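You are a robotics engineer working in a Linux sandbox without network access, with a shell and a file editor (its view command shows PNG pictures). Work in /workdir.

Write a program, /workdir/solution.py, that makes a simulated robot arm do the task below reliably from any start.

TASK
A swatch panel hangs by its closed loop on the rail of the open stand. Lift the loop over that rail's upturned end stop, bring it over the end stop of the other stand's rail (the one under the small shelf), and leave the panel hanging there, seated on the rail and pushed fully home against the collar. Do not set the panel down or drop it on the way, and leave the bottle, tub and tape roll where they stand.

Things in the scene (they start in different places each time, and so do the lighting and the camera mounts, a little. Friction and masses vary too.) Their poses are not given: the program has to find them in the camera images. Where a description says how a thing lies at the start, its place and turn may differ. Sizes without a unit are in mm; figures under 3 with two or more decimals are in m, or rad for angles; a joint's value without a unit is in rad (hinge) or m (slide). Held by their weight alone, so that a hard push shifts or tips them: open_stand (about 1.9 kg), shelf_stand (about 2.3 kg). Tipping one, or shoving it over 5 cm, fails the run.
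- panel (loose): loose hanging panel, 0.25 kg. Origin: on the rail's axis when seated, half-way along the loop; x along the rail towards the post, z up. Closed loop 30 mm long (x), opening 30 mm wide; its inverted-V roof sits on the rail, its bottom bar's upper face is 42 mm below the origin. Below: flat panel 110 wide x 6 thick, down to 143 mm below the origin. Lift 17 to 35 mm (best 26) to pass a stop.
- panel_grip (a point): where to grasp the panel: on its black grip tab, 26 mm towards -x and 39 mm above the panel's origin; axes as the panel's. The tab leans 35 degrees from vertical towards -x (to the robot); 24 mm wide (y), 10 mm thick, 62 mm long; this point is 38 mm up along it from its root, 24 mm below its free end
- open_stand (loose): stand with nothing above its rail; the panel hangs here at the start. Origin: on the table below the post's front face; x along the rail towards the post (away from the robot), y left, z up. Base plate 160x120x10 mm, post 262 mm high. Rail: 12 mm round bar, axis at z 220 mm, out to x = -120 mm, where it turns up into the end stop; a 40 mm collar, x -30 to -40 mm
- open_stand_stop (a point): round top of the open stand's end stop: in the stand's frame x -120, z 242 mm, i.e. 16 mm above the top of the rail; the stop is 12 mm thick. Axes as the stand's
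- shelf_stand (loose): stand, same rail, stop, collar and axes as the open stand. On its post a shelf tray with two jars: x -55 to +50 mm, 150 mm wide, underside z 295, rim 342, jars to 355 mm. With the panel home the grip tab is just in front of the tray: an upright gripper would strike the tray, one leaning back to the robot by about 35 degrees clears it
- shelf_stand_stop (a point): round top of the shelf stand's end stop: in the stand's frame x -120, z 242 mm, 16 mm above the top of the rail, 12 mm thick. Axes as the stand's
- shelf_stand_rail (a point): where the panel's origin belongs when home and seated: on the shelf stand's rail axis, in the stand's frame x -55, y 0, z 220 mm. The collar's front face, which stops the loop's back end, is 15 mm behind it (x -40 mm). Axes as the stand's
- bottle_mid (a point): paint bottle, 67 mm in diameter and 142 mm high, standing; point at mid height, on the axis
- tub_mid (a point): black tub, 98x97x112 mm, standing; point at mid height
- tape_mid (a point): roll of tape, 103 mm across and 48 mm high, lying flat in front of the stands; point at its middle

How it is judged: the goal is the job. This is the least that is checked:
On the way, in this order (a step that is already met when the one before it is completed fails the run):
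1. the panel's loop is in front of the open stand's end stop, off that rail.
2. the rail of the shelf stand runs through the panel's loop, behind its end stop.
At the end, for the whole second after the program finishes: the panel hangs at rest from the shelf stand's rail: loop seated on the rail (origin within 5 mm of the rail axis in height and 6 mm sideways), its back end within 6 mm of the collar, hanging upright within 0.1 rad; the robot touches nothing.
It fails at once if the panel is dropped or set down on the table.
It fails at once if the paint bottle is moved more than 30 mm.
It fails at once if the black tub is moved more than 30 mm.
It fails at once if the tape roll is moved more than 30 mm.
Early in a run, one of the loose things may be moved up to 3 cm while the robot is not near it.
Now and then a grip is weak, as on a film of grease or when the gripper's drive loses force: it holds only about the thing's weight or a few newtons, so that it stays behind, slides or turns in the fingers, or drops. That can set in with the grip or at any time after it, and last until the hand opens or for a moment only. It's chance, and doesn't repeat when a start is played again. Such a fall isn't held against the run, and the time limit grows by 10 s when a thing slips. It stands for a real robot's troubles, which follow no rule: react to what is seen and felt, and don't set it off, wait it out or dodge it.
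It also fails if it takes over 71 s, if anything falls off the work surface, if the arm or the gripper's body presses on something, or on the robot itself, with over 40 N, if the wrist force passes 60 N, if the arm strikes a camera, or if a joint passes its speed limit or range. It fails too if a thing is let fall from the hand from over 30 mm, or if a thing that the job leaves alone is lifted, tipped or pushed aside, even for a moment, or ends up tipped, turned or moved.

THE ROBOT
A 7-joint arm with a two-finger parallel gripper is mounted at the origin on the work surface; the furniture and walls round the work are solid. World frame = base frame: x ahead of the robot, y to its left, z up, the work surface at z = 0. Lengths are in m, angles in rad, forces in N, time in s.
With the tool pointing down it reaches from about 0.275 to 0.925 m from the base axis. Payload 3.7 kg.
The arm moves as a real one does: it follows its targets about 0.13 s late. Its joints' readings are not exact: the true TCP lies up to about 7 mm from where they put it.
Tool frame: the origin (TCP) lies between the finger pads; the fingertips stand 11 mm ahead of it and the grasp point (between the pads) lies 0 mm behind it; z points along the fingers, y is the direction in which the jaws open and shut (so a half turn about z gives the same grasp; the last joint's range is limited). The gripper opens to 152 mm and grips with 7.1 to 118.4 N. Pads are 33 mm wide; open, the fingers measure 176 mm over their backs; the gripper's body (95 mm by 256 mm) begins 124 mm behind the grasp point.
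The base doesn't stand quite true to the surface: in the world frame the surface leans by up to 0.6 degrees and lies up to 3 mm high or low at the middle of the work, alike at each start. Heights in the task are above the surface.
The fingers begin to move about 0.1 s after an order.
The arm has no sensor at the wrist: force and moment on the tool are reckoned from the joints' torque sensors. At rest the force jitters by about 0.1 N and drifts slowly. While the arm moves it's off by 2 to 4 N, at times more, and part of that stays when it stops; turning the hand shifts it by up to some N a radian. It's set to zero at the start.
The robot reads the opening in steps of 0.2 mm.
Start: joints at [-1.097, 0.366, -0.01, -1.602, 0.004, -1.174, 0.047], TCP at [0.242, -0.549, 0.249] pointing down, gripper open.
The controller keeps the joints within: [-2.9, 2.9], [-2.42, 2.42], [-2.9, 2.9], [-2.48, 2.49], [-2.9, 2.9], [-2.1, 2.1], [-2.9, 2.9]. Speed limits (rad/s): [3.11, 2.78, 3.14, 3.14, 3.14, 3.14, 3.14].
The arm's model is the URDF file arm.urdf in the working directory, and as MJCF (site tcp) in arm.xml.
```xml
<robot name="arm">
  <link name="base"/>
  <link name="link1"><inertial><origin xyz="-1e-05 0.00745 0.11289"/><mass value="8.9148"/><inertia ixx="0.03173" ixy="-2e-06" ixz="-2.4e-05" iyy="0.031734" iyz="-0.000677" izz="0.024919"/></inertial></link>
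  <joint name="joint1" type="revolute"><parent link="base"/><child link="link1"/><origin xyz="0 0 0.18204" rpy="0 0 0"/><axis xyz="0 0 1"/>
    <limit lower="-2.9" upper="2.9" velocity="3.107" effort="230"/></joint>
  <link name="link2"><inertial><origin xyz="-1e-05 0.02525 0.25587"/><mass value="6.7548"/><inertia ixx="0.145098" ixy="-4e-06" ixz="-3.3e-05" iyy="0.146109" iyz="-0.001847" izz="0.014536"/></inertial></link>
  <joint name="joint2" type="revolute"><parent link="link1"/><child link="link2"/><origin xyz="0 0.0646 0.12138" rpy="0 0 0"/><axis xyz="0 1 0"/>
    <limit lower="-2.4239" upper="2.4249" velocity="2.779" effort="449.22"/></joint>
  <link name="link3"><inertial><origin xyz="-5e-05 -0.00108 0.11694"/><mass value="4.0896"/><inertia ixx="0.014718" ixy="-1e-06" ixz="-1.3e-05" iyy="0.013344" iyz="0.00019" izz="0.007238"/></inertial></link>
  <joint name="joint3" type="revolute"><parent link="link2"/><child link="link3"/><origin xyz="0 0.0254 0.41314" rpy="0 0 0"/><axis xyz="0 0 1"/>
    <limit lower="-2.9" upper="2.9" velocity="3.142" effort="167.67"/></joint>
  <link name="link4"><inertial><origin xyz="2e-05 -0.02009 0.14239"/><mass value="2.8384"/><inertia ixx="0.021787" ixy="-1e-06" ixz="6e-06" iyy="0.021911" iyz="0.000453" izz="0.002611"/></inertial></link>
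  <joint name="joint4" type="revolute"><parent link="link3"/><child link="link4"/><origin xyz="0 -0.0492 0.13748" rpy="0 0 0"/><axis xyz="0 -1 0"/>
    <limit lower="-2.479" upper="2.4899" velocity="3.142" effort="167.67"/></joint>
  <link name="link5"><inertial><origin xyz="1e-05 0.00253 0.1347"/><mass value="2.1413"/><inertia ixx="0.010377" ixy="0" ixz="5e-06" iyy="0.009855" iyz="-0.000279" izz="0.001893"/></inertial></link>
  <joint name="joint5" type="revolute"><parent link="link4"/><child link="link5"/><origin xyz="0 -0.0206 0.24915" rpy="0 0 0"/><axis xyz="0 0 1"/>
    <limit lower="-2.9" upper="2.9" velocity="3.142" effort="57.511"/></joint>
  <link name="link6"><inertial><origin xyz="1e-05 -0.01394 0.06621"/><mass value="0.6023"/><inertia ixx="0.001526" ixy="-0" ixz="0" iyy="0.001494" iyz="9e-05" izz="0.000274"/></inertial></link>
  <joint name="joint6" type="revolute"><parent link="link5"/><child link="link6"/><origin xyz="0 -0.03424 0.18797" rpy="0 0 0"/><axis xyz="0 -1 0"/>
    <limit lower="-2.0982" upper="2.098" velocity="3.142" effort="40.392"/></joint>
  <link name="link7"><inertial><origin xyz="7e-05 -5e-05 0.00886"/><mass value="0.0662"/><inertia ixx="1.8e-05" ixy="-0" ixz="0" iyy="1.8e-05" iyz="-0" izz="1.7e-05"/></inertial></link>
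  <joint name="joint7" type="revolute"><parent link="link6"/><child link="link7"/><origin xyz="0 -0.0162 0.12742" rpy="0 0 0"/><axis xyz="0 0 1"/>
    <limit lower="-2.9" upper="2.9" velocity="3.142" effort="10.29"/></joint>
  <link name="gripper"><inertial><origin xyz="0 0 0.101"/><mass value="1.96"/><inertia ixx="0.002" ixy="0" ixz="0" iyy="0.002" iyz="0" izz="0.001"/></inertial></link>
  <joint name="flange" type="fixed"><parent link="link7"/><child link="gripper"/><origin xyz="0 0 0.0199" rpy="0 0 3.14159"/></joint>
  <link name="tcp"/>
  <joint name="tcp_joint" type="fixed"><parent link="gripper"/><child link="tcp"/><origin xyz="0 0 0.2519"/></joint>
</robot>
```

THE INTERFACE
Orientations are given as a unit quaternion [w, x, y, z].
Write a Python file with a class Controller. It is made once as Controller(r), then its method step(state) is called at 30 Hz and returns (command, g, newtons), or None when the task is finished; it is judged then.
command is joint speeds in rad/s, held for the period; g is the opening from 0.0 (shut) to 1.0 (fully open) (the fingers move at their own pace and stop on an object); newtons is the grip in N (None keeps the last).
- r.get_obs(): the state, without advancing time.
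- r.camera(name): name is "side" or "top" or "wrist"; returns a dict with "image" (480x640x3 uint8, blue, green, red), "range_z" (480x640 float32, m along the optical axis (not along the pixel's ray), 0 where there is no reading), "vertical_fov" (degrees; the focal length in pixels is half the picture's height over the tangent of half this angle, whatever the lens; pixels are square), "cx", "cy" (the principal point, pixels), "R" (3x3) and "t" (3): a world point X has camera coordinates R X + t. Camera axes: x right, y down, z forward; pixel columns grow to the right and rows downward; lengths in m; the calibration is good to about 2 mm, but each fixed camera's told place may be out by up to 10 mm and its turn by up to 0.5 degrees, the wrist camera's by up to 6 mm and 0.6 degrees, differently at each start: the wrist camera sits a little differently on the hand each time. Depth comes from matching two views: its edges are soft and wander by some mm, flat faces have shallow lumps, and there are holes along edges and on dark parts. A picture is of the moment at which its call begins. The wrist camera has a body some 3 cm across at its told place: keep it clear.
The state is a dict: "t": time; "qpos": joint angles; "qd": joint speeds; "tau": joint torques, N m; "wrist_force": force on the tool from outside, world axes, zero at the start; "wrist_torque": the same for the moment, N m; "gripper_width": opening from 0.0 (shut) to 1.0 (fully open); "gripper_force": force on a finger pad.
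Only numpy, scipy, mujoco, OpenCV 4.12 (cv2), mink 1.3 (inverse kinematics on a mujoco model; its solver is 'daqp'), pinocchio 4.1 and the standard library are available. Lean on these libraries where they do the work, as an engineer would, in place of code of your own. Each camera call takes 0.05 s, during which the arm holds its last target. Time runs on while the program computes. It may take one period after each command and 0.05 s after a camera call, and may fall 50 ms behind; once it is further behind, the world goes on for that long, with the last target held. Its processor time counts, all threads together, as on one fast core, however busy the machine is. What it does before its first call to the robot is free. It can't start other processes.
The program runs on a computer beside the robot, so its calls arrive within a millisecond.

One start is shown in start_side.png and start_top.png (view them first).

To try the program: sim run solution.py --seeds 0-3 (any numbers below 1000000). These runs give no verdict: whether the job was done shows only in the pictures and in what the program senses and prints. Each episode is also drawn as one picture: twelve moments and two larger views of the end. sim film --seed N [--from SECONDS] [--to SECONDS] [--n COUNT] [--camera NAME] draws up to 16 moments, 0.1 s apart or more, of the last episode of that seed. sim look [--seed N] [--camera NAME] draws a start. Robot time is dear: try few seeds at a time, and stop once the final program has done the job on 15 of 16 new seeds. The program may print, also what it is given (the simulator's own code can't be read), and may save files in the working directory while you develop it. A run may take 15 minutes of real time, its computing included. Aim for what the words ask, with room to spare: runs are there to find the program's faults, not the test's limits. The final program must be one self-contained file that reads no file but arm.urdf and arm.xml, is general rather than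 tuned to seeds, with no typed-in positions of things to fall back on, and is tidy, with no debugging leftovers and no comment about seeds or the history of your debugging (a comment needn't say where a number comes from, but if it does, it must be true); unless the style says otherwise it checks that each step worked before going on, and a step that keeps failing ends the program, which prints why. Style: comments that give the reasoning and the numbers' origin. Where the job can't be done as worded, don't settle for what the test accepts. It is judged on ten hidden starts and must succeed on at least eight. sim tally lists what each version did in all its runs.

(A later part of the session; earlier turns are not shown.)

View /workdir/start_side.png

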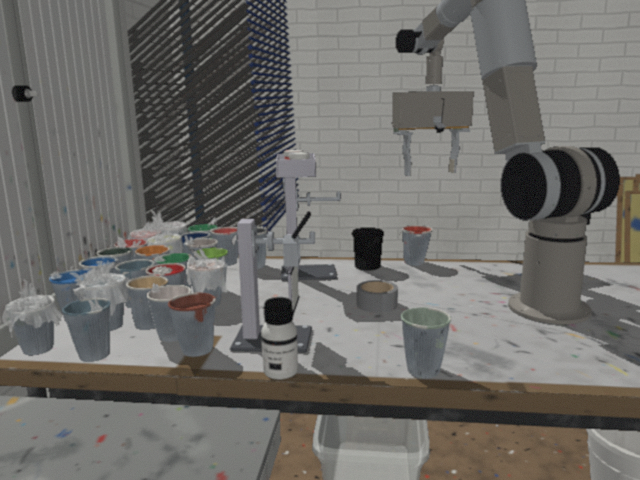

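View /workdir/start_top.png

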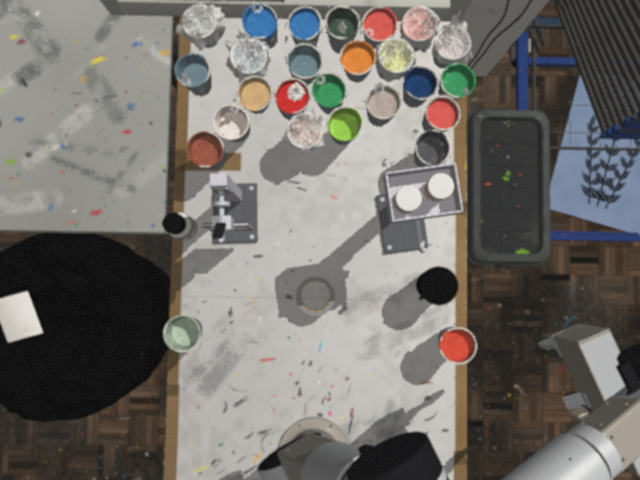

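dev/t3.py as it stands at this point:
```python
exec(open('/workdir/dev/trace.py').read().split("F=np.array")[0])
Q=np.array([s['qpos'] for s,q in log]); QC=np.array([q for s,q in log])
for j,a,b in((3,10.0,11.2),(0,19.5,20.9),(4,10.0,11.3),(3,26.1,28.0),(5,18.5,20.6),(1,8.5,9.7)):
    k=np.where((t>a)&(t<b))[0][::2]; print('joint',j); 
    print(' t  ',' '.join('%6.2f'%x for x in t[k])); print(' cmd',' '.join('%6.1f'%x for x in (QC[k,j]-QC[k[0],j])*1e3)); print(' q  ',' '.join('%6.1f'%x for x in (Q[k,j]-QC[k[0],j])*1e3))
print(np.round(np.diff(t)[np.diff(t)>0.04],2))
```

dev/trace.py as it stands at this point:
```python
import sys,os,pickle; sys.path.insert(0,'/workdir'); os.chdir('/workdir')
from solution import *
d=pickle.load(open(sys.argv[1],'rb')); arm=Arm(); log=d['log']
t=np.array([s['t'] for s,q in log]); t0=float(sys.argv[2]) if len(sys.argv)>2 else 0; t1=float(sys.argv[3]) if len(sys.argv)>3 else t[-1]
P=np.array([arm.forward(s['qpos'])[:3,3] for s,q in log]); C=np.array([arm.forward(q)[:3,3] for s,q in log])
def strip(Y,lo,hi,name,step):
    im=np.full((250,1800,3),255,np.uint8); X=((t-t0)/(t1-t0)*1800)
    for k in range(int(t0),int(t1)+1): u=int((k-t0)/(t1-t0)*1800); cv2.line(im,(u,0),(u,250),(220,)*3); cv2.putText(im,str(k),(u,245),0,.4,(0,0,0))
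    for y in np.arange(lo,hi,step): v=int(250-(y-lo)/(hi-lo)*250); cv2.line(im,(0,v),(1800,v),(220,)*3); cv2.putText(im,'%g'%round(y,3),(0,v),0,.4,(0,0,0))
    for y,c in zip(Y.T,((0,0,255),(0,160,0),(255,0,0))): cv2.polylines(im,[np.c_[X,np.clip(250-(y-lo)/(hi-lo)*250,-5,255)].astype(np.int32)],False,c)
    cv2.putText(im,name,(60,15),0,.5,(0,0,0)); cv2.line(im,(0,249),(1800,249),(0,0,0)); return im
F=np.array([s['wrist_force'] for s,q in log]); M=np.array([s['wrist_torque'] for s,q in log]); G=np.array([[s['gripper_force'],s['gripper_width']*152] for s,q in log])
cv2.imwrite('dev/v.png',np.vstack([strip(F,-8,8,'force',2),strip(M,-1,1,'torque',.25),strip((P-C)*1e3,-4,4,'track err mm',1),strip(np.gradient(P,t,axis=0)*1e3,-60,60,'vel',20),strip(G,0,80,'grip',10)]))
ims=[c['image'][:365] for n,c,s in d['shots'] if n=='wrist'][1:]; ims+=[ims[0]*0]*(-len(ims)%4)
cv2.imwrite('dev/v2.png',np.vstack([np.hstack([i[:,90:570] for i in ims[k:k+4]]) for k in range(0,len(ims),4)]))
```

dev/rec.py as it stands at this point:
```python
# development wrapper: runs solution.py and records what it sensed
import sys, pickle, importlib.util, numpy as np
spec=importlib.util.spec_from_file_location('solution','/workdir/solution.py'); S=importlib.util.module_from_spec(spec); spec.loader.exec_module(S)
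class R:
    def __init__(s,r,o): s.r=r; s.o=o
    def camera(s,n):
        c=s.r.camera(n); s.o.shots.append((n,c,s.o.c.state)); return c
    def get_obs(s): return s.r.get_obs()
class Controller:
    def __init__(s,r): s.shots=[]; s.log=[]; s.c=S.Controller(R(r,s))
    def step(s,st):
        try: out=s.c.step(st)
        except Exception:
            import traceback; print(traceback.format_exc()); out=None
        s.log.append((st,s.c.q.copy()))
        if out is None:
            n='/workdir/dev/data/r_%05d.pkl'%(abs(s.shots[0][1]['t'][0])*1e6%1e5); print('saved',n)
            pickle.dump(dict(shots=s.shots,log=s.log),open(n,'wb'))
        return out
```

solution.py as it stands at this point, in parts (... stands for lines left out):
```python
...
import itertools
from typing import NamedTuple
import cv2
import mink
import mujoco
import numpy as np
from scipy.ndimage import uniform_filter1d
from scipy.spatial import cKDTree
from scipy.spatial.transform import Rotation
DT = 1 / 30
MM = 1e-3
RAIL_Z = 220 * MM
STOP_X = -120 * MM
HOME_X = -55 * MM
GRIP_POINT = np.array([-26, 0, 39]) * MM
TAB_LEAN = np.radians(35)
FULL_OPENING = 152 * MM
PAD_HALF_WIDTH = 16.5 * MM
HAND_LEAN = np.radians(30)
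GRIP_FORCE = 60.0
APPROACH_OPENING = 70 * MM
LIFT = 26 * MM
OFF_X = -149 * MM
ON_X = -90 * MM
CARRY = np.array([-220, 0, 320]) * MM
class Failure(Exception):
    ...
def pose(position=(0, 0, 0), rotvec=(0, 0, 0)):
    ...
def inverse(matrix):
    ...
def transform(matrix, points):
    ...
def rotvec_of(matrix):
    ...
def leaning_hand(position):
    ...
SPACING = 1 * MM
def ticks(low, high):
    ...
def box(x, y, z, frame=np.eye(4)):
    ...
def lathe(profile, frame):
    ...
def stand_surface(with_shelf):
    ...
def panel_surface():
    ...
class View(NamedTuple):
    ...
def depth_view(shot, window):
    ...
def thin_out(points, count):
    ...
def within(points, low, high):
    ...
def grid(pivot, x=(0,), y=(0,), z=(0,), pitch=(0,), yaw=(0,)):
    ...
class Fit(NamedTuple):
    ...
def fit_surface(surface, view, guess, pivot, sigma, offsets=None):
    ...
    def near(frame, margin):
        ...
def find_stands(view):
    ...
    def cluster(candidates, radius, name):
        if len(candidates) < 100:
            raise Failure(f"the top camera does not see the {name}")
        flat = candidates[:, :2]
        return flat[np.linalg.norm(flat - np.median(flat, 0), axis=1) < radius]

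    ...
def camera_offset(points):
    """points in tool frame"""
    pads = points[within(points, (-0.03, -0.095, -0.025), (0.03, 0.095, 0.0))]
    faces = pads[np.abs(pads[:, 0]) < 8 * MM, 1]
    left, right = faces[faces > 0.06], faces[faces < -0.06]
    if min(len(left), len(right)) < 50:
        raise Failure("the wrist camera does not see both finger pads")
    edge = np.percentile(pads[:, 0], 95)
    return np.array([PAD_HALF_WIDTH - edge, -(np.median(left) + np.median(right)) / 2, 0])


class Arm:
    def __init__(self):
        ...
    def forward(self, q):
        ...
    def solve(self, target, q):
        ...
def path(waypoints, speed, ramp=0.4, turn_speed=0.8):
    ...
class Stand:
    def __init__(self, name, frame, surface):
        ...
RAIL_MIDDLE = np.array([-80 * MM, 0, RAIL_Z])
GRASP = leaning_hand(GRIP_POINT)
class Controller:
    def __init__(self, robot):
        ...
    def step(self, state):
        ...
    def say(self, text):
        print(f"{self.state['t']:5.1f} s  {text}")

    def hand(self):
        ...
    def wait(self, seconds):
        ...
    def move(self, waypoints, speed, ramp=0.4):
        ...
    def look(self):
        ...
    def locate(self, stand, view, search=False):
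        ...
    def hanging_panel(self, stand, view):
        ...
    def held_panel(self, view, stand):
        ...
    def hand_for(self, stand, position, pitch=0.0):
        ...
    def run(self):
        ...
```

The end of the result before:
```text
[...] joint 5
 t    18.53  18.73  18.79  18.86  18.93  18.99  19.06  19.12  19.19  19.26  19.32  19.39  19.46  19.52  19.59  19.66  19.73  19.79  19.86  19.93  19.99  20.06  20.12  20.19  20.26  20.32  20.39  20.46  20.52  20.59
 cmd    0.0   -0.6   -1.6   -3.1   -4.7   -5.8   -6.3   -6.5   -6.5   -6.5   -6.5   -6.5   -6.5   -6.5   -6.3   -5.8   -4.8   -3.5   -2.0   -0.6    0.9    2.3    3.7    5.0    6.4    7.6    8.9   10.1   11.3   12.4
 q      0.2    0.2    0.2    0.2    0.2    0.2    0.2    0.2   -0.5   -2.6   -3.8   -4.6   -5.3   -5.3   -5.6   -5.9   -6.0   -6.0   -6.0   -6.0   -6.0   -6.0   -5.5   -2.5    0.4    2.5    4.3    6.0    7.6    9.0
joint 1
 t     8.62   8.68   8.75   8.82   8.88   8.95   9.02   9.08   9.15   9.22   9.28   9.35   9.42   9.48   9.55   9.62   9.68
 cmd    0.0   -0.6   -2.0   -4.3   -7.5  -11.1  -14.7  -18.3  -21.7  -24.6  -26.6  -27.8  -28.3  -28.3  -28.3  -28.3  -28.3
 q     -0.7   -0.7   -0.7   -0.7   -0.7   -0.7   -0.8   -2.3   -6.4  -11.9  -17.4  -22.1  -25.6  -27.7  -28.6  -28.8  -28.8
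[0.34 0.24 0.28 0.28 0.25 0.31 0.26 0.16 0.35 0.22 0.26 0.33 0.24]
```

```bash
cd /workdir; cat > dev/t4.py <<'E'
exec(open('/workdir/dev/trace.py').read().split("F=np.array")[0])
from scipy.optimize import least_squares
Q=np.array([s['qpos'] for s,q in log]); QC=np.array([q for s,q in log])
h=0.004; tt=np.arange(0,t[-1],h)
def cmd(j):
    # each command ramps over one period from its own time stamp, then holds
    ts=np.c_[t,t+DT-1e-4].ravel(); vs=np.c_[np.r_[Q[0,j],QC[:-1,j]],QC[:,j]].ravel(); return np.interp(tt,ts,vs)
def sim(c,p):
    dl,lag,f,tau,b=p; c=np.interp(tt-dl,tt,c).tolist(); r=q=c[0]; I=0; out=[]
    for x in c:
        v=(x-r)/lag; r+=v*h; e=r-q; I+=e/tau*h; u=e+I+b*v
        if abs(u)>f: q+=(u-(f if u>0 else -f))/b*h
        out.append(q)
    return np.interp(t,tt,out)
for j in range(7):
    c=cmd(j); k=t>4.5
    def res(p): e=(sim(c,p)-Q[:,j])[k]; return (e-np.median(e))*1e3
    r=least_squares(res,[0.07,0.06,0.005,0.2,0.03],bounds=([0,0.01,0,0.03,0.006],[.2,.3,.03,2,.3]),x_scale=[.01,.01,.001,.05,.01],diff_step=0.02,loss='soft_l1')
    print(j,np.round(r.x,4),'rms',np.std(r.fun).round(2),'max',abs(r.fun).max().round(1))
E
python dev/t4.py dev/data/r_25024.pkl
```

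```text
0 [0.076  0.079  0.0057 0.1914 0.0974] rms 1.49 max 9.7
1 [0.1191 0.0115 0.0064 0.2821 0.0412] rms 2.02 max 13.1
2 [0.083  0.0647 0.0032 0.3495 0.103 ] rms 1.23 max 6.6
3 [0.0549 0.0801 0.0064 0.2239 0.0326] rms 2.0 max 10.5
4 [0.0443 0.0948 0.0054 0.2249 0.0162] rms 0.46 max 3.2
5 [0.0527 0.0816 0.0057 0.19   0.0206] rms 2.13 max 10.6
6 [0.0452 0.0916 0.002  0.2173 0.0223] rms 0.37 max 3.8
```

```bash
cd /workdir; cat > solution.py <<'E'
"""Move the swatch panel from the open stand's rail to the shelf stand's rail.

The top camera finds the two stands to a centimetre or so.  All fine work is done
by fitting models of the stand and the panel to one and the same wrist depth
picture: the errors of the camera mount and of the joint readings (several mm
each) then cancel out of the loop's place relative to the rail, which is what has
to be right to within the 9 mm that the loop leaves round an end stop.

The job is a cycle: inspect the hanging panel, grasp it, take it as far towards
home as the grip allows, let go on a rail.  A sound grip needs one cycle.  When the
panel is seen to slip it is hung on the nearest rail and the next cycle grips it
afresh.

Poses are 4x4 matrices, in metres.  Motions are generators of joint speeds.
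"""
import itertools
from collections import deque
from typing import NamedTuple

import cv2
import mink
import mujoco
import numpy as np
from scipy.ndimage import uniform_filter1d
from scipy.spatial import cKDTree
from scipy.spatial.transform import Rotation

DT = 1 / 30
MM = 1e-3

# ---- Dimensions from the task description (stand frame, panel frame, gripper) ----
RAIL_Z = 220 * MM
RAIL_RADIUS = 6 * MM
STOP_X = -120 * MM
HOME_X = -55 * MM
LIFT = 26 * MM                      # middle of the 17 to 35 mm that passes a stop
LOOP_HALF_LENGTH = 15 * MM
PLATE_HALF_THICKNESS = 3 * MM
PLATE_BOTTOM = 143 * MM             # below the panel's origin
GRIP_POINT = np.array([-26, 0, 39]) * MM
TAB_LEAN = np.radians(35)
TAB_WIDTH = 24 * MM
FULL_OPENING = 152 * MM
PAD_HALF_WIDTH = 16.5 * MM

# ---- Measured in wrist depth pictures: the loop's outline about the panel's origin ----
LOOP_TOP = 12.5 * MM
LOOP_BOTTOM = 47 * MM

# ---- Choices ----
# At the tab's own 35 degrees the elbow reaches its limit in front of a near stand.
# At 30 the fingers still pass 24 mm from the tray's lower edge with the panel home.
HAND_LEAN = np.radians(30)
# The panel's weight turns the tab with 0.06 N m; 60 N holds that several times over.
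GRIP_FORCE = 60.0
# Leaves 23 mm each side of the tab, yet keeps the fingers off a neighbouring tray.
APPROACH_OPENING = 70 * MM
# TCP in the stand frame from where rail, collar and hanging panel are all in view.
VIEW_POINT = np.array([-180, 0, 320]) * MM
# Panel origin for carrying: its lower edge is 35 mm above the bottle, the tallest
# loose thing, and the loop is 79 mm short of the stop, so a stand may have moved 30.
CARRY_POINT = np.array([-220, 0, 320]) * MM
# On the rail between stop and collar, with the loop 14 mm or more from either.
RAIL_MIDDLE = np.array([-85 * MM, 0, RAIL_Z])
CLEARANCE = 7 * MM                  # loop to stop, and plate to loose things
MAX_PITCH = 0.25                    # takes 4 mm of the loop's 9 mm of room
HOVER = 1 * MM                      # the loop is let go this far above its seat
# A stand starts to tip at about 5 N at rail height (19 N x 60 mm / 220 mm).
BUMP_FORCE = 3.0
TOUCH_FORCE = 2.0
SLIP_SHIFT, SLIP_TURN = 3 * MM, 0.06    # several times the scatter of in-hand fits
MIN_STAND_POINTS, MIN_PANEL_POINTS = 1200, 900  # under half of what a clear view gives
TRIES = 3
CYCLES = 6


class Failure(Exception):
    """A step cannot be completed; the message says why."""


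class Dropped(Exception):
    """The panel is no longer between the fingers."""


# ------------------------------------------------------------------ geometry

def pose(position=(0, 0, 0), rotvec=(0, 0, 0)):
    matrix = np.eye(4)
    matrix[:3, :3] = Rotation.from_rotvec(rotvec).as_matrix()
    matrix[:3, 3] = position
    return matrix


def inverse(matrix):
    return np.linalg.inv(matrix)


def transform(matrix, points):
    return points @ matrix[:3, :3].T + matrix[:3, 3]


def rotvec_of(matrix):
    return Rotation.from_matrix(matrix[:3, :3]).as_rotvec()


def within(points, low, high):
    return np.all((points > low) & (points < high), axis=1)


def leaning_hand(position):
    """Tool pose in a stand's or the panel's axes: jaws across y, camera on top."""
    return pose(position, (0, -HAND_LEAN, 0)) @ pose(rotvec=(np.pi, 0, 0))


GRASP = leaning_hand(GRIP_POINT)


def clear_of_stop(pitch):
    """Panel x (stand frame) at which the whole loop is CLEARANCE in front of the stop."""
    overhang = max(LOOP_TOP * pitch, -LOOP_BOTTOM * pitch)
    return STOP_X - RAIL_RADIUS - CLEARANCE - LOOP_HALF_LENGTH - overhang


def on_rail(panel):
    """Whether the rail runs through the loop behind the stop (panel in stand frame)."""
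    x, y, z = panel[:3, 3]
    return (x - LOOP_HALF_LENGTH > STOP_X + RAIL_RADIUS - 3 * MM
            and abs(y) < 12 * MM and -8 * MM < z - RAIL_Z < 40 * MM)


def at_home(panel):
    """Seated, upright and against the collar, to half the task's tolerances."""
    error = np.abs(panel[:3, 3] - (HOME_X, 0, RAIL_Z))
    return np.all(error < np.array([3, 3, 2.5]) * MM) and np.hypot(*rotvec_of(panel)[:2]) < 0.05


# ------------------------------------------------------------------ shape models
# A surface is an array of rows (point, outward normal).  Sizes here are in mm.

SPACING = 1 * MM                    # about one wrist pixel at the working distance


def ticks(low, high):
    count = max(1, round((high - low) / SPACING))
    return low + (np.arange(count) + 0.5) * (high - low) / count


def box(x, y, z, frame=np.eye(4)):
    bounds = np.array([x, y, z]) * MM
    faces = []
    for axis, side in itertools.product(range(3), range(2)):
        axes = [bounds[k, side:side + 1] if k == axis else ticks(*bounds[k]) for k in range(3)]
        points = np.stack(np.meshgrid(*axes), -1).reshape(-1, 3)
        normal = frame[:3, axis] * (2 * side - 1)
        faces.append(np.c_[transform(frame, points), np.tile(normal, (len(points), 1))])
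    return np.vstack(faces)


def lathe(profile, frame):
    """Surface of revolution about the frame's x axis, from (x, radius) corners."""
    rings = []
    for a, b in itertools.pairwise(np.array(profile) * MM):
        length = np.linalg.norm(b - a)
        dx, dr = (b - a) / length
        for s in ticks(0, length):
            x, radius = a + s * np.array([dx, dr])
            angle = ticks(0, 2 * np.pi * radius) / radius
            out = np.c_[np.zeros_like(angle), np.cos(angle), np.sin(angle)]
            points, normals = out * radius + (x, 0, 0), out * dx - (dr, 0, 0)
            rings.append(np.c_[transform(frame, points), normals @ frame[:3, :3].T])
    return np.vstack(rings)


def stand_surface(with_shelf):
    """Upper part of a stand.  Post section, flange and tray walls were measured in
    wrist depth pictures; the rest is from the task description."""
    parts = [
        box((0, 30), (-20, 20), (100, 299 if with_shelf else 262)),             # post
        box((-4, 0), (-20, 20), (195, 245)),                                    # flange
        lathe([(-120, 6), (-40, 6), (-40, 20), (-30, 20), (-30, 6), (-4, 6)],   # rail, collar
              pose((0, 0, RAIL_Z))),
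        lathe([(-6, 0), (-5.2, 3), (-3, 5.2), (0, 6),                           # end stop
               (16, 6), (19, 5.2), (21.2, 3), (22, 0)],
              pose((STOP_X, 0, RAIL_Z), (0, -np.pi / 2, 0))),
    ]
    if with_shelf:
        parts += [box((-55, -51), (-75, 75), (295, 342)),                       # tray walls
                  box((-51, 50), (-75, -71), (295, 342)),
                  box((-51, 50), (71, 75), (295, 342)),
                  box((-51, 50), (-71, 71), (295, 299))]                        # tray floor
    return np.vstack(parts)


def panel_surface():
    """The panel.  The loop's wall and roof slope were measured in wrist depth
    pictures; the rest is from the task description."""
    ridge, slope = (0, 0, LOOP_TOP), np.radians(25)
    return np.vstack([
        box((-15, 15), (0, 22), (-5, 0), pose(ridge, (-slope, 0, 0))),          # roof
        box((-15, 15), (-22, 0), (-5, 0), pose(ridge, (slope, 0, 0))),
        box((-15, 15), (15, 20), (-47, 3)),                                     # loop sides
        box((-15, 15), (-20, -15), (-47, 3)),
        box((-15, 15), (-15, 15), (-47, -42)),                                  # bottom bar
        box((-3, 3), (-55, 55), (-143, -47)),                                   # plate
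        box((-5, 5), (-12, 12), (-38, 24), pose(GRIP_POINT, (0, -TAB_LEAN, 0))),  # tab
    ])


# ------------------------------------------------------------------ perception

class View(NamedTuple):
    points: np.ndarray              # world frame
    eye: np.ndarray


class Fit(NamedTuple):
    pose: np.ndarray
    support: int                    # depth points within 2 mm of the surface


def depth_view(shot, window):
    """Point cloud of a picture, without the smeared pixels along depth edges."""
    depth = shot["range_z"]
    valid = depth > 0
    kernel = np.ones((window, window), np.uint8)
    spread = cv2.dilate(depth, kernel) - cv2.erode(np.where(valid, depth, np.inf), kernel)
    rows, columns = np.nonzero(valid & (spread < 20 * MM))
    focal = depth.shape[0] / 2 / np.tan(np.radians(shot["vertical_fov"]) / 2)
    rays = np.c_[(columns - shot["cx"]) / focal, (rows - shot["cy"]) / focal, np.ones(len(rows))]
    R, t = np.asarray(shot["R"]), np.asarray(shot["t"])
    return View((rays * depth[rows, columns, None] - t) @ R, -t @ R)


def thin_out(points, cell):
    """One point per cube, so that near faces do not outvote far ones."""
    keys = np.floor(points / cell).astype(np.int64) @ (1 << 40, 1 << 20, 1)
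    return points[np.unique(keys, return_index=True)[1]]


def offset_grid(pivot, x=(0,), y=(0,), z=(0,), pitch=(0,), yaw=(0,)):
    return np.array([pose(pivot + np.array(c[:3]), (0, *c[3:])) @ pose(-pivot)
                     for c in itertools.product(x, y, z, pitch, yaw)])


def fit_surface(surface, view, guess, pivot, sigma, offsets=None):
    """Robust point-to-plane ICP of a surface to a view.

    `sigma` is how far the guess is trusted: three shifts and three turns about
    `pivot`, in the object's axes.  With `offsets`, the best of these displacements
    of the guess is taken first, which avoids false minima such as collar on post.
    """
    # Only faces turned to the camera can be seen; this also keeps points off the
    # back of thin parts.
    eye = transform(inverse(guess), view.eye)
    facing = np.einsum("ij,ij->i", eye - surface[:, :3], surface[:, 3:]) > 0
    model, normals = surface[facing, :3], surface[facing, 3:]
    tree = cKDTree(model, balanced_tree=False, compact_nodes=False)

    def near(frame, margin):
        local = transform(inverse(frame), view.points)
        return view.points[within(local, model.min(0) - margin, model.max(0) + margin)]

    if offsets is not None:
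        sample = thin_out(near(guess, 40 * MM), 6 * MM)
        sample = sample[::len(sample) // 400 + 1]
        trials = np.array([transform(t, sample) for t in inverse(guess @ offsets)])
        distance = tree.query(trials, eps=0.5, distance_upper_bound=8 * MM)[0]
        guess = guess @ offsets[np.argmin(np.minimum(distance, 8 * MM).sum(1))]

    points = near(guess, 15 * MM)
    sample = thin_out(points, 2 * MM)
    # Depth scatters by 1 mm, but in lumps, so a single point counts as good to 3 mm.
    stiffness = np.diag((3 * MM / np.array(sigma)) ** 2)
    change, frame = np.zeros(6), guess
    for gate in np.r_[np.geomspace(10, 3, 8), np.full(5, 3)] * MM:
        local = transform(inverse(frame), sample)
        distance, index = tree.query(local, distance_upper_bound=gate)
        hit = np.isfinite(distance)
        local, distance, index = local[hit], distance[hit], index[hit]
        error, direction = local - model[index], normals[index]
        residual = np.einsum("ij,ij->i", error, direction)
        # A point beyond a face's edge pulls towards that edge, not along the normal.
        beyond = distance ** 2 - residual ** 2 > SPACING ** 2
        direction[beyond] = error[beyond] / distance[beyond, None]
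        residual[beyond] = distance[beyond]
        jacobian = np.c_[direction, np.cross(local - pivot, direction)]
        weighted = jacobian.T * (1 - (distance / gate) ** 2) ** 2
        change += np.linalg.solve(weighted @ jacobian + stiffness,
                                  weighted @ residual - stiffness @ change)
        frame = guess @ pose(pivot + change[:3], change[3:]) @ pose(-pivot)
    distance = tree.query(transform(inverse(frame), points), distance_upper_bound=2 * MM)[0]
    return Fit(frame, int(np.isfinite(distance).sum()))


def find_stands(view):
    """Rough frames of the open stand and the shelf stand from the top camera."""
    # Over the table and clear of the parked arm, only the stands rise above 0.2 m.
    points = view.points[within(view.points, (0.35, -0.45, 0.2), (0.95, 0.45, 0.37))]

    def cluster(candidates, radius, name):
        if len(candidates) < 100:
            raise Failure(f"the top camera does not see the {name}")
        flat = candidates[:, :2]
        return flat[np.linalg.norm(flat - np.median(flat, 0), axis=1) < radius]

    # Only the tray is higher than the tab's end (280 mm); it is centred within 3 mm
    # of its stand's origin.
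    tray = cluster(points[points[:, 2] > 0.315], 0.11, "shelf stand")
    centre, _, degrees = cv2.minAreaRect(tray.astype(np.float32))
    shelf = pose((*centre, 0), (0, 0, np.radians((degrees + 45) % 90 - 45)))
    # What remains is a streak along the other rail that ends at the back of its post.
    of_shelf = within(transform(inverse(shelf), points), (-0.15, -0.095, 0), (0.08, 0.095, 1))
    streak = cluster(points[~of_shelf], 0.12, "open stand")
    middle = streak.mean(0)
    along = np.linalg.svd(streak - middle, full_matrices=False)[2][0]
    along *= np.sign(along[0])
    origin = middle + along * (np.percentile((streak - middle) @ along, 99) - 30 * MM)
    return pose((*origin, 0), (0, 0, np.arctan2(along[1], along[0]))), shelf


def camera_offset(points):
    """The wrist camera's mounting error across the fingers, from its view of the open
    pads (tool frame): their faces must be centred and their edges 16.5 mm up.  The
    error along the fingers only moves the grip a little along the tab."""
    pads = points[within(points, (-0.03, -0.095, -0.025), (0.03, 0.095, 0.0))]
    faces = pads[np.abs(pads[:, 0]) < 8 * MM, 1]
    left, right = faces[faces > 0.06], faces[faces < -0.06]
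    if min(len(left), len(right)) < 50:
        raise Failure("the wrist camera does not see both finger pads")
    edge = np.percentile(pads[:, 0], 95)
    return np.array([PAD_HALF_WIDTH - edge, -(np.median(left) + np.median(right)) / 2, 0])


class Stand:
    """What is known of one stand."""

    SEARCH = offset_grid(RAIL_MIDDLE, x=np.arange(-48, 49, 8) * MM,     # moved 30 mm, plus
                         y=np.arange(-48, 49, 8) * MM, yaw=(-0.12, 0, 0.12))  # camera error
    SIGMA = (0.02, 0.02, 0.02, 0.005, 0.005, 0.1)                       # it stands level

    def __init__(self, name, with_shelf):
        self.name = name
        self.surface = stand_surface(with_shelf)
        self.frame = None
        self.pitch_limit = MAX_PITCH

    def locate(self, view, search=False):
        fit = fit_surface(self.surface, view, self.frame, RAIL_MIDDLE, self.SIGMA,
                          self.SEARCH if search else None)
        if fit.support >= MIN_STAND_POINTS:
            self.frame = fit.pose
        elif not search:
            self.locate(view, search=True)
        else:
            raise Failure(f"the wrist camera does not find the {self.name}")

    def note_obstacles(self, view):
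        """The tub and the bottle are taller than the lifted plate's lower edge.  If one
        stands close before the stop, the panel must pass it pitched, with its lower
        edge swung in towards the post (negative pitch)."""
        local = transform(inverse(self.frame), view.points)
        low_edge = RAIL_Z + LIFT - PLATE_BOTTOM
        things = local[within(local, (-0.21, -0.07, low_edge - 12 * MM), (-0.128, 0.07, 0.15))]
        if len(things) < 40:        # stray depth points
            return
        # The edge filter takes about 3 mm off the thing's outline.
        room = clear_of_stop(0) - PLATE_HALF_THICKNESS - (things[:, 0] + 3 * MM) - CLEARANCE
        # Swinging the plate in also swings the loop's bottom bar, which costs room.
        lever = RAIL_Z + LIFT - things[:, 2] - LOOP_BOTTOM * (room < 0)
        self.pitch_limit = np.clip(np.sort(room / lever)[10], -MAX_PITCH, self.pitch_limit)


# ------------------------------------------------------------------ motion

def path(waypoints, speed, ramp):
    """Tool poses, one per period, along a polyline whose corners, start and end are
    rounded over `ramp` seconds."""
    turn_speed = 3 * speed + 0.1
    base = waypoints[0]
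    corners = np.array([np.r_[w[:3, 3], rotvec_of(inverse(base) @ w)] for w in waypoints])
    legs = np.diff(corners, axis=0)
    durations = np.maximum(np.linalg.norm(legs[:, :3], axis=1) / speed,
                           np.linalg.norm(legs[:, 3:], axis=1) / turn_speed)
    times = np.r_[0, np.cumsum(durations + 1e-6)]
    width = 2 * round(ramp / DT / 4) + 1
    clock = np.arange(1 - width, np.ceil(times[-1] / DT) + width) * DT
    samples = np.column_stack([np.interp(clock, times, c) for c in corners.T])
    for _ in range(2):
        samples = uniform_filter1d(samples, width, axis=0, mode="nearest")
    for sample in samples[1:]:
        target = base @ pose(rotvec=sample[3:])
        target[:3, 3] = sample[:3]
        yield target


class Arm:
    """Kinematics, and the joint targets that have been commanded so far."""

    MAX_JOINT_SPEED = 2.0           # the lowest limit is 2.78 rad/s
    # On reversing, a joint sticks until its servo has wound through the friction, which
    # puts the TCP up to 5 mm off its line.  A brief extra step of the target does that
    # winding at once.  The values are 80 % of the friction (as a target error, rad) and
    # the time constant of a PI-with-friction model fitted to recorded joint angles.
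    FRICTION = np.array([4.5, 5.0, 2.5, 5.0, 4.4, 4.5, 1.6]) * 1e-3
    WIND_UP_TIME = 0.2
    REVERSAL = 0.3e-3               # smaller turn-backs are not worth a step

    def __init__(self):
        model = mujoco.MjModel.from_xml_path("arm.xml")
        self.config = mink.Configuration(model)
        self.reach = mink.FrameTask("tcp", "site", position_cost=1.0, orientation_cost=0.1)
        # The spare freedom is used to keep joint 3 near zero, that is the elbow up.
        self.elbow = mink.PostureTask(model, cost=[0, 0, 2e-3, 0, 0, 0, 0])
        self.elbow.set_target(np.zeros(7))
        self.limits = [mink.ConfigurationLimit(model, min_distance_from_limits=0.03)]
        self.target = None
        self.direction, self.turned_back, self.boost = np.zeros((3, 7))

    def forward(self, q):
        self.config.update(q)
        return self.config.get_transform_frame_to_world("tcp", "site").as_matrix()

    def speeds_to(self, tool, tidy_elbow):
        """Joint speeds that take the target to a tool pose in one period."""
        self.config.update(self.target)
        self.reach.set_target(mink.SE3.from_matrix(tool))
        self.elbow.gain = 0.03 if tidy_elbow else 0.0
        for _ in range(2):
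            step = mink.solve_ik(self.config, [self.reach, self.elbow], 1.0, "daqp",
                                 damping=1e-6, limits=self.limits)
            self.config.integrate_inplace(step, 1.0)
        speeds = (self.config.q - self.target) / DT
        return speeds / max(1, np.abs(speeds).max() / self.MAX_JOINT_SPEED)

    def command(self, speeds):
        """Advance the target and add the friction compensation."""
        step = speeds * DT
        self.target = self.target + step
        against = np.where(self.direction == 0, np.abs(step), -self.direction * step)
        self.turned_back = np.maximum(0, self.turned_back + against)
        reversing = self.turned_back > self.REVERSAL
        direction = np.where(reversing, np.sign(step), self.direction)
        boost = (self.boost * np.exp(-DT / self.WIND_UP_TIME)
                 + self.FRICTION * (direction - self.direction))
        speeds = speeds + (boost - self.boost) / DT
        self.turned_back[reversing] = 0
        self.direction, self.boost = direction, boost
        return speeds


# ------------------------------------------------------------------ the job

class Controller:
    RAIL_SEARCH = offset_grid(np.zeros(3), x=np.arange(-30, 34, 3) * MM)
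    # The pads leave the tab free to slide and turn only in their own plane.
    SLIP_SEARCH = offset_grid(GRIP_POINT, x=np.arange(-15, 26, 5) * MM,
                              z=np.arange(-35, 11, 5) * MM, pitch=np.arange(-0.3, 0.41, 0.1))
    HANGING_SIGMA = (0.02, 0.005, 0.005, 0.05, 0.05, 0.05)
    HELD_SIGMA = (0.01, 0.002, 0.01, 0.005, 0.1, 0.005)

    def __init__(self, robot):
        self.arm = Arm()
        self.panel_surface = panel_surface()
        self.source = Stand("open stand", with_shelf=False)
        self.goal = Stand("shelf stand", with_shelf=True)
        self.stand = self.source    # the stand that the panel is on or next to
        self.robot = robot
        self.state = None
        self.forces = deque(maxlen=15)
        self.opening = FULL_OPENING
        self.camera_shift = None
        self.held = None            # the panel's pose in the tool frame, while gripped
        self.as_grasped = None      # the first fit of it after the fingers closed
        self.job = self.run()

    def step(self, state):
        self.state = state
        self.forces.append(np.array(state["wrist_force"]))
        if self.arm.target is None:
            self.arm.target = np.array(state["qpos"])
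        try:
            speeds = next(self.job)
        except StopIteration:
            return None
        except Failure as failure:
            self.say(f"giving up: {failure}")
            return None
        return self.arm.command(speeds), self.opening / FULL_OPENING, GRIP_FORCE

    def say(self, text):
        print(f"{self.state['t']:5.1f} s  {text}")

    def report(self, text, panel):
        x, y, z = (panel[:3, 3] - (HOME_X, 0, RAIL_Z)) / MM
        roll, pitch, _ = rotvec_of(panel)
        self.say(f"{text}: {-x:.1f} mm from the collar, {y:+.1f} sideways, {z:+.1f} up, "
                 f"roll {roll:+.2f}, pitch {pitch:+.2f}")

    # ---- sensing

    def hand(self):
        return self.arm.forward(self.state["qpos"])

    def gap(self):
        return self.state["gripper_width"] * FULL_OPENING

    def look(self):
        """Wrist view of what stands on the table, without the robot's own fingers."""
        view, hand = depth_view(self.robot.camera("wrist"), window=5), self.hand()
        shift = hand[:3, :3] @ self.camera_shift
        points = view.points[within(view.points, (0, -0.6, 0.06), (1.0, 0.6, 0.45))] + shift
        x, y, z = transform(inverse(hand), points).T
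        # The fingers, padded by some mm for depth smear, and everything behind the pads.
        finger = (np.abs(x) < 22 * MM) & (np.abs(y) > self.gap() / 2 - 1.5 * MM) & (z < 18 * MM)
        return View(points[~finger & (z > -40 * MM)], view.eye + shift)

    def hanging_panel(self, view):
        """The free panel's pose in the frame of the stand it hangs on."""
        fit = fit_surface(self.panel_surface, view, self.stand.frame @ pose(RAIL_MIDDLE),
                          np.zeros(3), self.HANGING_SIGMA, self.RAIL_SEARCH)
        if fit.support < MIN_PANEL_POINTS:
            raise Failure(f"the panel is not hanging on the {self.stand.name}")
        return inverse(self.stand.frame) @ fit.pose

    def held_panel(self, view=None):
        """Refit the stand and the gripped panel; the panel's pose in the stand frame."""
        if view is None:
            view = self.look()
            self.stand.locate(view)
        hand = self.hand()
        arguments = self.panel_surface, view, hand @ self.held, GRIP_POINT, self.HELD_SIGMA
        fit = fit_surface(*arguments)
        if self.as_grasped is None or fit.support < 0.85 * self.as_grasped.support:
            fit = max(fit, fit_surface(*arguments, self.SLIP_SEARCH), key=lambda f: f.support)
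        if fit.support < MIN_PANEL_POINTS:
            raise Dropped
        self.held = inverse(hand) @ fit.pose
        if self.as_grasped is None:
            self.as_grasped = Fit(self.held, fit.support)
        return inverse(self.stand.frame) @ fit.pose

    def slip(self):
        """How far the loop has shifted, and the panel pitched, since it was grasped."""
        change = inverse(self.as_grasped.pose) @ self.held
        return np.linalg.norm(change[:3, 3]), rotvec_of(change)[1]

    def slipped(self):
        shift, turn = self.slip()
        return shift > SLIP_SHIFT or abs(turn) > SLIP_TURN

    def resistance(self, direction):
        """Rise of the force against a motion over the last third of a second.  The
        reading's offset wanders by several N, so only such quick rises mean contact."""
        forces = np.array(self.forces) @ direction
        return np.median(forces[:-5]) - forces[-3:].mean()

    # ---- moving

    def wait(self, seconds):
        for _ in range(round(seconds / DT)):
            yield np.zeros(7)

    def move(self, waypoints, speed, ramp=0.4, max_force=None):
        """Follow tool poses and settle.  Returns False if stopped by `max_force`."""
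        start = self.arm.forward(self.arm.target)
        direction = waypoints[-1][:3, 3] - start[:3, 3]
        direction /= np.linalg.norm(direction) + 1e-9
        for tool in path([start, *waypoints], speed, ramp):
            if self.held is not None and self.gap() < TAB_WIDTH / 3:
                raise Dropped
            if max_force is not None and self.resistance(direction) > max_force:
                # The target runs ahead of the arm: bring it back so as not to push on.
                yield from self.move([self.hand()], 0.1, ramp=0.1)
                return False
            yield self.arm.speeds_to(tool, tidy_elbow=speed > 0.15)
        yield from self.wait(0.35)  # the arm's lag of 0.13 s dies out
        return True

    def hand_for(self, position, pitch=0.0, stand=None):
        """Tool pose that puts the gripped panel at a place in a stand's frame."""
        return (stand or self.stand).frame @ pose(position, (0, pitch, 0)) @ inverse(self.held)

    def passing_pitch(self):
        """Pitch of the panel in front of the stop.  One that has turned in the fingers is
        left so if there is room, as a weak grip would only let it turn again."""
        turn = self.slip()[1] if self.slipped() else 0.0
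        return np.clip(turn, -MAX_PITCH, self.stand.pitch_limit)

    def before_stop(self, height=RAIL_Z + LIFT):
        """Tool pose with the loop in front of the stop.  Higher ones lie in the plate's
        own plane, so that it rises and sinks in the slot between stop and obstacles."""
        pitch = self.passing_pitch()
        x = clear_of_stop(pitch) + min(pitch, 0) * (height - RAIL_Z - LIFT)
        return self.hand_for((x, 0, height), pitch)

    # ---- steps

    def run(self):
        yield from self.survey()
        for _ in range(CYCLES):
            panel = yield from self.inspect()
            if self.stand is self.goal and at_home(panel):
                self.say("done")
                return
            try:
                if (yield from self.grasp(panel)):
                    yield from self.advance()
            except Dropped:
                self.say("the panel has left the fingers")
            yield from self.release()
        raise Failure(f"the panel is not home after {CYCLES} grasps")

    def survey(self):
        """Find the stands, calibrate the wrist camera and go to the open stand."""
        top = depth_view(self.robot.camera("top"), window=1)
        self.source.frame, self.goal.frame = find_stands(top)
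        hand = self.hand()
        fingers = depth_view(self.robot.camera("wrist"), window=3)
        self.camera_shift = camera_offset(transform(inverse(hand), fingers.points))
        self.opening = APPROACH_OPENING
        # Cross at a height of 0.4 m, above the jars on the shelf (355 mm).
        viewpoint = self.source.frame @ leaning_hand(VIEW_POINT)
        yield from self.move([pose((0, 0, 0.16)) @ hand, pose((-0.03, 0, 0.08)) @ viewpoint,
                              viewpoint], 0.35, ramp=0.8)

    def inspect(self):
        """From the viewpoint, watch the hanging panel until it is still; its pose."""
        view = self.look()
        self.stand.locate(view, search=True)
        self.stand.note_obstacles(view)
        lower_edge = np.array([0, 0, -PLATE_BOTTOM])
        seen = [self.hanging_panel(view)]
        while True:
            yield from self.wait(0.1)
            seen.append(self.hanging_panel(self.look()))
            edges = [transform(panel, lower_edge) for panel in seen[-3:]]
            if len(seen) >= 3 and np.ptp(edges, axis=0).max() < 4 * MM:
                self.report(f"hanging on the {self.stand.name}", seen[-1])
                return seen[-1]
            if len(seen) > 25:
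                raise Failure("the panel does not stop swinging")

    def grasp(self, panel):
        """Close on the tab.  Returns whether it is between the fingers."""
        # Stop 50 mm short and look again: the view is closer, and things may have moved.
        for _ in range(TRIES):
            aim = self.stand.frame @ panel
            yield from self.move([aim @ GRASP @ pose((0, 0, -50 * MM))], 0.12)
            view = self.look()
            self.stand.locate(view, search=True)
            panel = self.hanging_panel(view)
            if np.linalg.norm((self.stand.frame @ panel - aim)[:3, 3]) < 6 * MM:
                break
        else:
            raise Failure("the panel does not stay put for the grasp")
        aim = self.stand.frame @ panel
        yield from self.move([aim @ GRASP], 0.07)
        self.opening = 0.0
        yield from self.wait(0.7)
        if abs(self.gap() - TAB_WIDTH) > 4 * MM:
            self.say(f"missed the tab: the fingers are {self.gap() / MM:.1f} mm apart")
            return False
        self.held, self.as_grasped = inverse(self.hand()) @ aim, None
        self.report("grasped", self.held_panel())
        return True

    def advance(self):
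        """Take the gripped panel towards home; ends with it low over a rail."""
        if self.stand is self.source and (yield from self.take_off()):
            yield from self.carry()
            yield from self.thread()
        if self.stand is self.goal and not self.slipped():
            yield from self.push_home()
        if self.slipped():
            shift, turn = self.slip()
            self.say(f"slipped by {shift / MM:.1f} mm and {turn:+.2f} rad: will grip afresh")
        if self.stand is self.source or self.slipped():
            yield from self.lower()

    def take_off(self):
        """Lift the loop and draw it over the stop.  Returns True if it is off the rail
        in a sound grip; otherwise it is left behind the stop."""
        yield from self.move([self.hand_for(RAIL_MIDDLE + (5 * MM, 0, LIFT))], 0.05)
        panel = self.held_panel()
        self.report("lifted", panel)
        if self.slipped():
            return False
        yield from self.line_up(panel)
        free = yield from self.move([self.before_stop()], 0.04, max_force=BUMP_FORCE)
        panel = self.held_panel()
        off = panel[0, 3] + LOOP_HALF_LENGTH < STOP_X - RAIL_RADIUS - 2 * MM
        if off and not self.slipped():
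            self.report("off the open stand", panel)
            return True
        self.report("not cleanly off" if free else "caught on the stop", panel)
        if not on_rail(panel):
            yield from self.thread(panel)
        return False

    def carry(self):
        """Go round in front of both stands and come down before the shelf stand's stop."""
        here, there = self.hand_for(CARRY_POINT), self.hand_for(CARRY_POINT, stand=self.goal)
        # Cross along the line of whichever end is nearer the robot.
        corner = max(here, there, key=lambda tool: tool[0, 3]).copy()
        corner[0, 3] = min(here[0, 3], there[0, 3])
        rise = self.before_stop(CARRY_POINT[2])
        yield from self.move([rise, here, corner, there], 0.2, ramp=0.5)
        self.stand = self.goal
        view = self.look()
        self.stand.locate(view, search=True)
        self.stand.note_obstacles(view)
        self.held_panel(view)
        yield from self.move([self.before_stop(CARRY_POINT[2]), self.before_stop()], 0.12)

    def line_up(self, panel):
        """Centre the loop's opening on the stop without moving along the rail."""
        def error():
            return np.abs(panel[1:3, 3] - (0, RAIL_Z + LIFT)).max()

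        for _ in range(TRIES):
            if error() < 2.5 * MM:
                return
            pitch = np.clip(rotvec_of(panel)[1], -MAX_PITCH, MAX_PITCH)
            yield from self.move([self.hand_for((panel[0, 3], 0, RAIL_Z + LIFT), pitch)], 0.05)
            panel = self.held_panel()
        # A loop that a weak grip has let down onto the stop is 10 mm low, and slides on.
        if error() > 12 * MM:
            raise Failure(f"cannot line the loop up with the stop of the {self.stand.name}")

    def thread(self, panel=None):
        """Slide the loop in over the stop to the middle of the rail."""
        for _ in range(TRIES):
            panel = self.held_panel() if panel is None else panel
            self.report(f"at the stop of the {self.stand.name}", panel)
            yield from self.line_up(panel)
            pitch = max(self.passing_pitch(), 0)
            inside = self.hand_for(RAIL_MIDDLE + (0, 0, LIFT), pitch)
            yield from self.move([inside], 0.04, max_force=BUMP_FORCE)
            panel = self.held_panel()
            if on_rail(panel):
                self.report("threaded", panel)
                return
            self.report("did not pass the stop", panel)
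            back = self.stand.frame[:3, 0] * min(0, clear_of_stop(pitch) - panel[0, 3])
            yield from self.move([pose(back) @ self.hand()], 0.04)
            panel = None
        raise Failure(f"the loop does not pass the stop of the {self.stand.name}")

    def push_home(self):
        """Run the loop just above the rail until its back end meets the collar."""
        x = min((inverse(self.stand.frame) @ self.hand() @ self.held)[0, 3], HOME_X - 6 * MM)
        # Sink first: the lifted fingers would come close to the tray.
        yield from self.move([self.hand_for((x, 0, RAIL_Z + 5 * MM)),
                              self.hand_for((HOME_X - 6 * MM, 0, RAIL_Z + 2 * MM))], 0.04)
        panel = self.held_panel()
        for _ in range(TRIES):
            if self.slipped():
                return
            # Aim half a millimetre into the collar; the force ends the push sooner.
            home = self.hand_for((HOME_X + 0.5 * MM, 0, RAIL_Z + HOVER))
            yield from self.move([home], 0.008, max_force=TOUCH_FORCE)
            panel = self.held_panel()
            if panel[0, 3] > HOME_X - 1.5 * MM:
                break
        self.report("pushed home", panel)

    def lower(self):
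        """Bring the loop down to the rail as it lies in the fingers, for a new grasp."""
        panel = inverse(self.stand.frame) @ self.hand() @ self.held
        pitch = rotvec_of(panel)[1]
        x = np.clip(panel[0, 3], RAIL_MIDDLE[0], HOME_X - 6 * MM)
        z = RAIL_Z + HOVER + LOOP_HALF_LENGTH * abs(pitch)
        yield from self.move([self.hand_for((x, 0, z), pitch)], 0.04, max_force=2 * BUMP_FORCE)

    def release(self):
        """Open, draw back along the fingers and return to the viewpoint."""
        self.held = None
        self.opening = APPROACH_OPENING
        yield from self.wait(0.6)
        if self.gap() < APPROACH_OPENING - 10 * MM:
            raise Failure("the fingers do not open")
        yield from self.move([self.hand() @ pose((0, 0, -50 * MM)),
                              self.stand.frame @ leaning_hand(VIEW_POINT)], 0.1)
E
cat > dev/rec.py <<'E'
# development wrapper: runs solution.py and records what it sensed
import sys, pickle, importlib.util, numpy as np
spec=importlib.util.spec_from_file_location('solution','/workdir/solution.py'); S=importlib.util.module_from_spec(spec); spec.loader.exec_module(S)
class R:
    def __init__(s,r,o): s.r=r; s.o=o
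    def camera(s,n):
        c=s.r.camera(n); s.o.shots.append((n,c,s.o.c.state)); return c
    def get_obs(s): return s.r.get_obs()
class Controller:
    def __init__(s,r):
        s.shots=[]; s.log=[]; s.c=S.Controller(R(r,s)); s.sup=[]; f=S.fit_surface
        def g(surf,*a):
            o=f(surf,*a); s.sup.append(('p' if surf is s.c.panel_surface else 'S')+str(o.support)); return o
        S.fit_surface=g
    def hook(s,st,out): return out
    def step(s,st):
        try: out=s.c.step(st)
        except Exception:
            import traceback; print(traceback.format_exc()); out=None
        s.log.append((st,s.c.arm.target.copy()))
        if out is None:
            n='/workdir/dev/data/r_%05d.pkl'%(abs(s.shots[0][1]['t'][0])*1e6%1e5); print('saved',n,'limits',s.c.source.pitch_limit,s.c.goal.pitch_limit,' '.join(s.sup))
            pickle.dump(dict(shots=s.shots,log=s.log),open(n,'wb')); return None
        return s.hook(st,out)
E
sim run dev/rec.py --seeds 0,5
```

```text
seed 0: ran (29.11 s, 1.82 s of it while the program computed)
  peaks (forces smoothed over 0.04 s; joint_speed as a share of its limit): {'wrist_N': 4.54, 'joint_speed': 0.45}
  printed:
      4.8 s  hanging on the open stand: 7.7 mm from the collar, +0.2 sideways, +0.2 up, roll +0.02, pitch +0.01
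      8.5 s  grasped: 6.7 mm from the collar, +0.6 sideways, +0.5 up, roll +0.00, pitch +0.01
     10.0 s  lifted: 25.2 mm from the collar, +0.1 sideways, +26.9 up, roll -0.00, pitch -0.00
     12.6 s  off the open stand: 92.4 mm from the collar, -0.5 sideways, +27.6 up, roll +0.00, pitch +0.00
     18.2 s  at the stop of the shelf stand: 92.4 mm from the collar, +0.2 sideways, +26.5 up, roll -0.00, pitch -0.00
     20.7 s  threaded: 29.6 mm from the collar, -0.2 sideways, +26.4 up, roll -0.00, pitch +0.00
     24.4 s  pushed home: 0.6 mm from the collar, +0.2 sideways, +1.4 up, roll +0.00, pitch +0.01
     27.7 s  hanging on the shelf stand: 1.1 mm from the collar, +0.7 sideways, +0.4 up, roll -0.00, pitch +0.01
     27.7 s  done
    saved /workdir/dev/data/r_25024.pkl limits 0.25 0.25 S3331 p2678 p2768 p2842 S3911 p2348 S5377 p2826 p2826 S4301 p2738 S4868 p2833 S9694 p2656 S19106 p2721 S22433 p2801 S22197 p2861 S21753 p3093 S14231 p2962 p2948 p2965
seed 5: ran (37.78 s, 2.23 s of it while the program computed)
  peaks (forces smoothed over 0.04 s; joint_speed as a share of its limit): {'wrist_N': 5.43, 'joint_speed': 0.38}
  printed:
      4.3 s  hanging on the open stand: 5.5 mm from the collar, -0.1 sideways, +0.2 up, roll +0.02, pitch +0.01
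      8.1 s  grasped: 5.2 mm from the collar, -1.3 sideways, +0.4 up, roll +0.01, pitch +0.01
      9.6 s  lifted: 10.9 mm from the collar, -0.2 sideways, +0.3 up, roll -0.00, pitch +0.01
      9.6 s  slipped by 30.0 mm and +0.01 rad: will grip afresh
     13.3 s  hanging on the open stand: 11.9 mm from the collar, +0.4 sideways, +0.3 up, roll +0.01, pitch +0.01
     16.9 s  grasped: 11.6 mm from the collar, -0.5 sideways, +0.1 up, roll +0.00, pitch +0.02
     18.4 s  lifted: 25.1 mm from the collar, +0.1 sideways, +27.1 up, roll -0.00, pitch +0.01
     21.3 s  off the open stand: 101.9 mm from the collar, -1.1 sideways, +26.6 up, roll -0.00, pitch -0.19
     27.1 s  at the stop of the shelf stand: 91.8 mm from the collar, +0.2 sideways, +26.1 up, roll -0.00, pitch -0.01
     29.5 s  threaded: 29.8 mm from the collar, +0.3 sideways, +26.9 up, roll +0.00, pitch +0.01
     33.1 s  pushed home: 0.5 mm from the collar, -0.0 sideways, +1.4 up, roll +0.00, pitch +0.00
     36.4 s  hanging on the shelf stand: 0.9 mm from the collar, +0.3 sideways, -0.1 up, roll +0.00, pitch +0.01
     36.4 s  done
    saved /workdir/dev/data/r_20726.pkl limits -0.1857428207905539 0.25 S3334 p2752 p2857 p2828 S4037 p2437 S5495 p2810 p2810 S4533 p1146 p2402 S3592 p2922 p2895 p2914 S4066 p2588 S5656 p2709 p2709 S4459 p2671 S4176 p2715 S10116 p2688 S18818 p2745 S22621 p2711 S22415 p2769 S21455 p2908 S14657 p3041 p3035 p3087
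seed 0 drawn, picture: /workdir/pics/film_12_0.png
seed 5 drawn, picture: /workdir/pics/film_12_5.png
2 run
```

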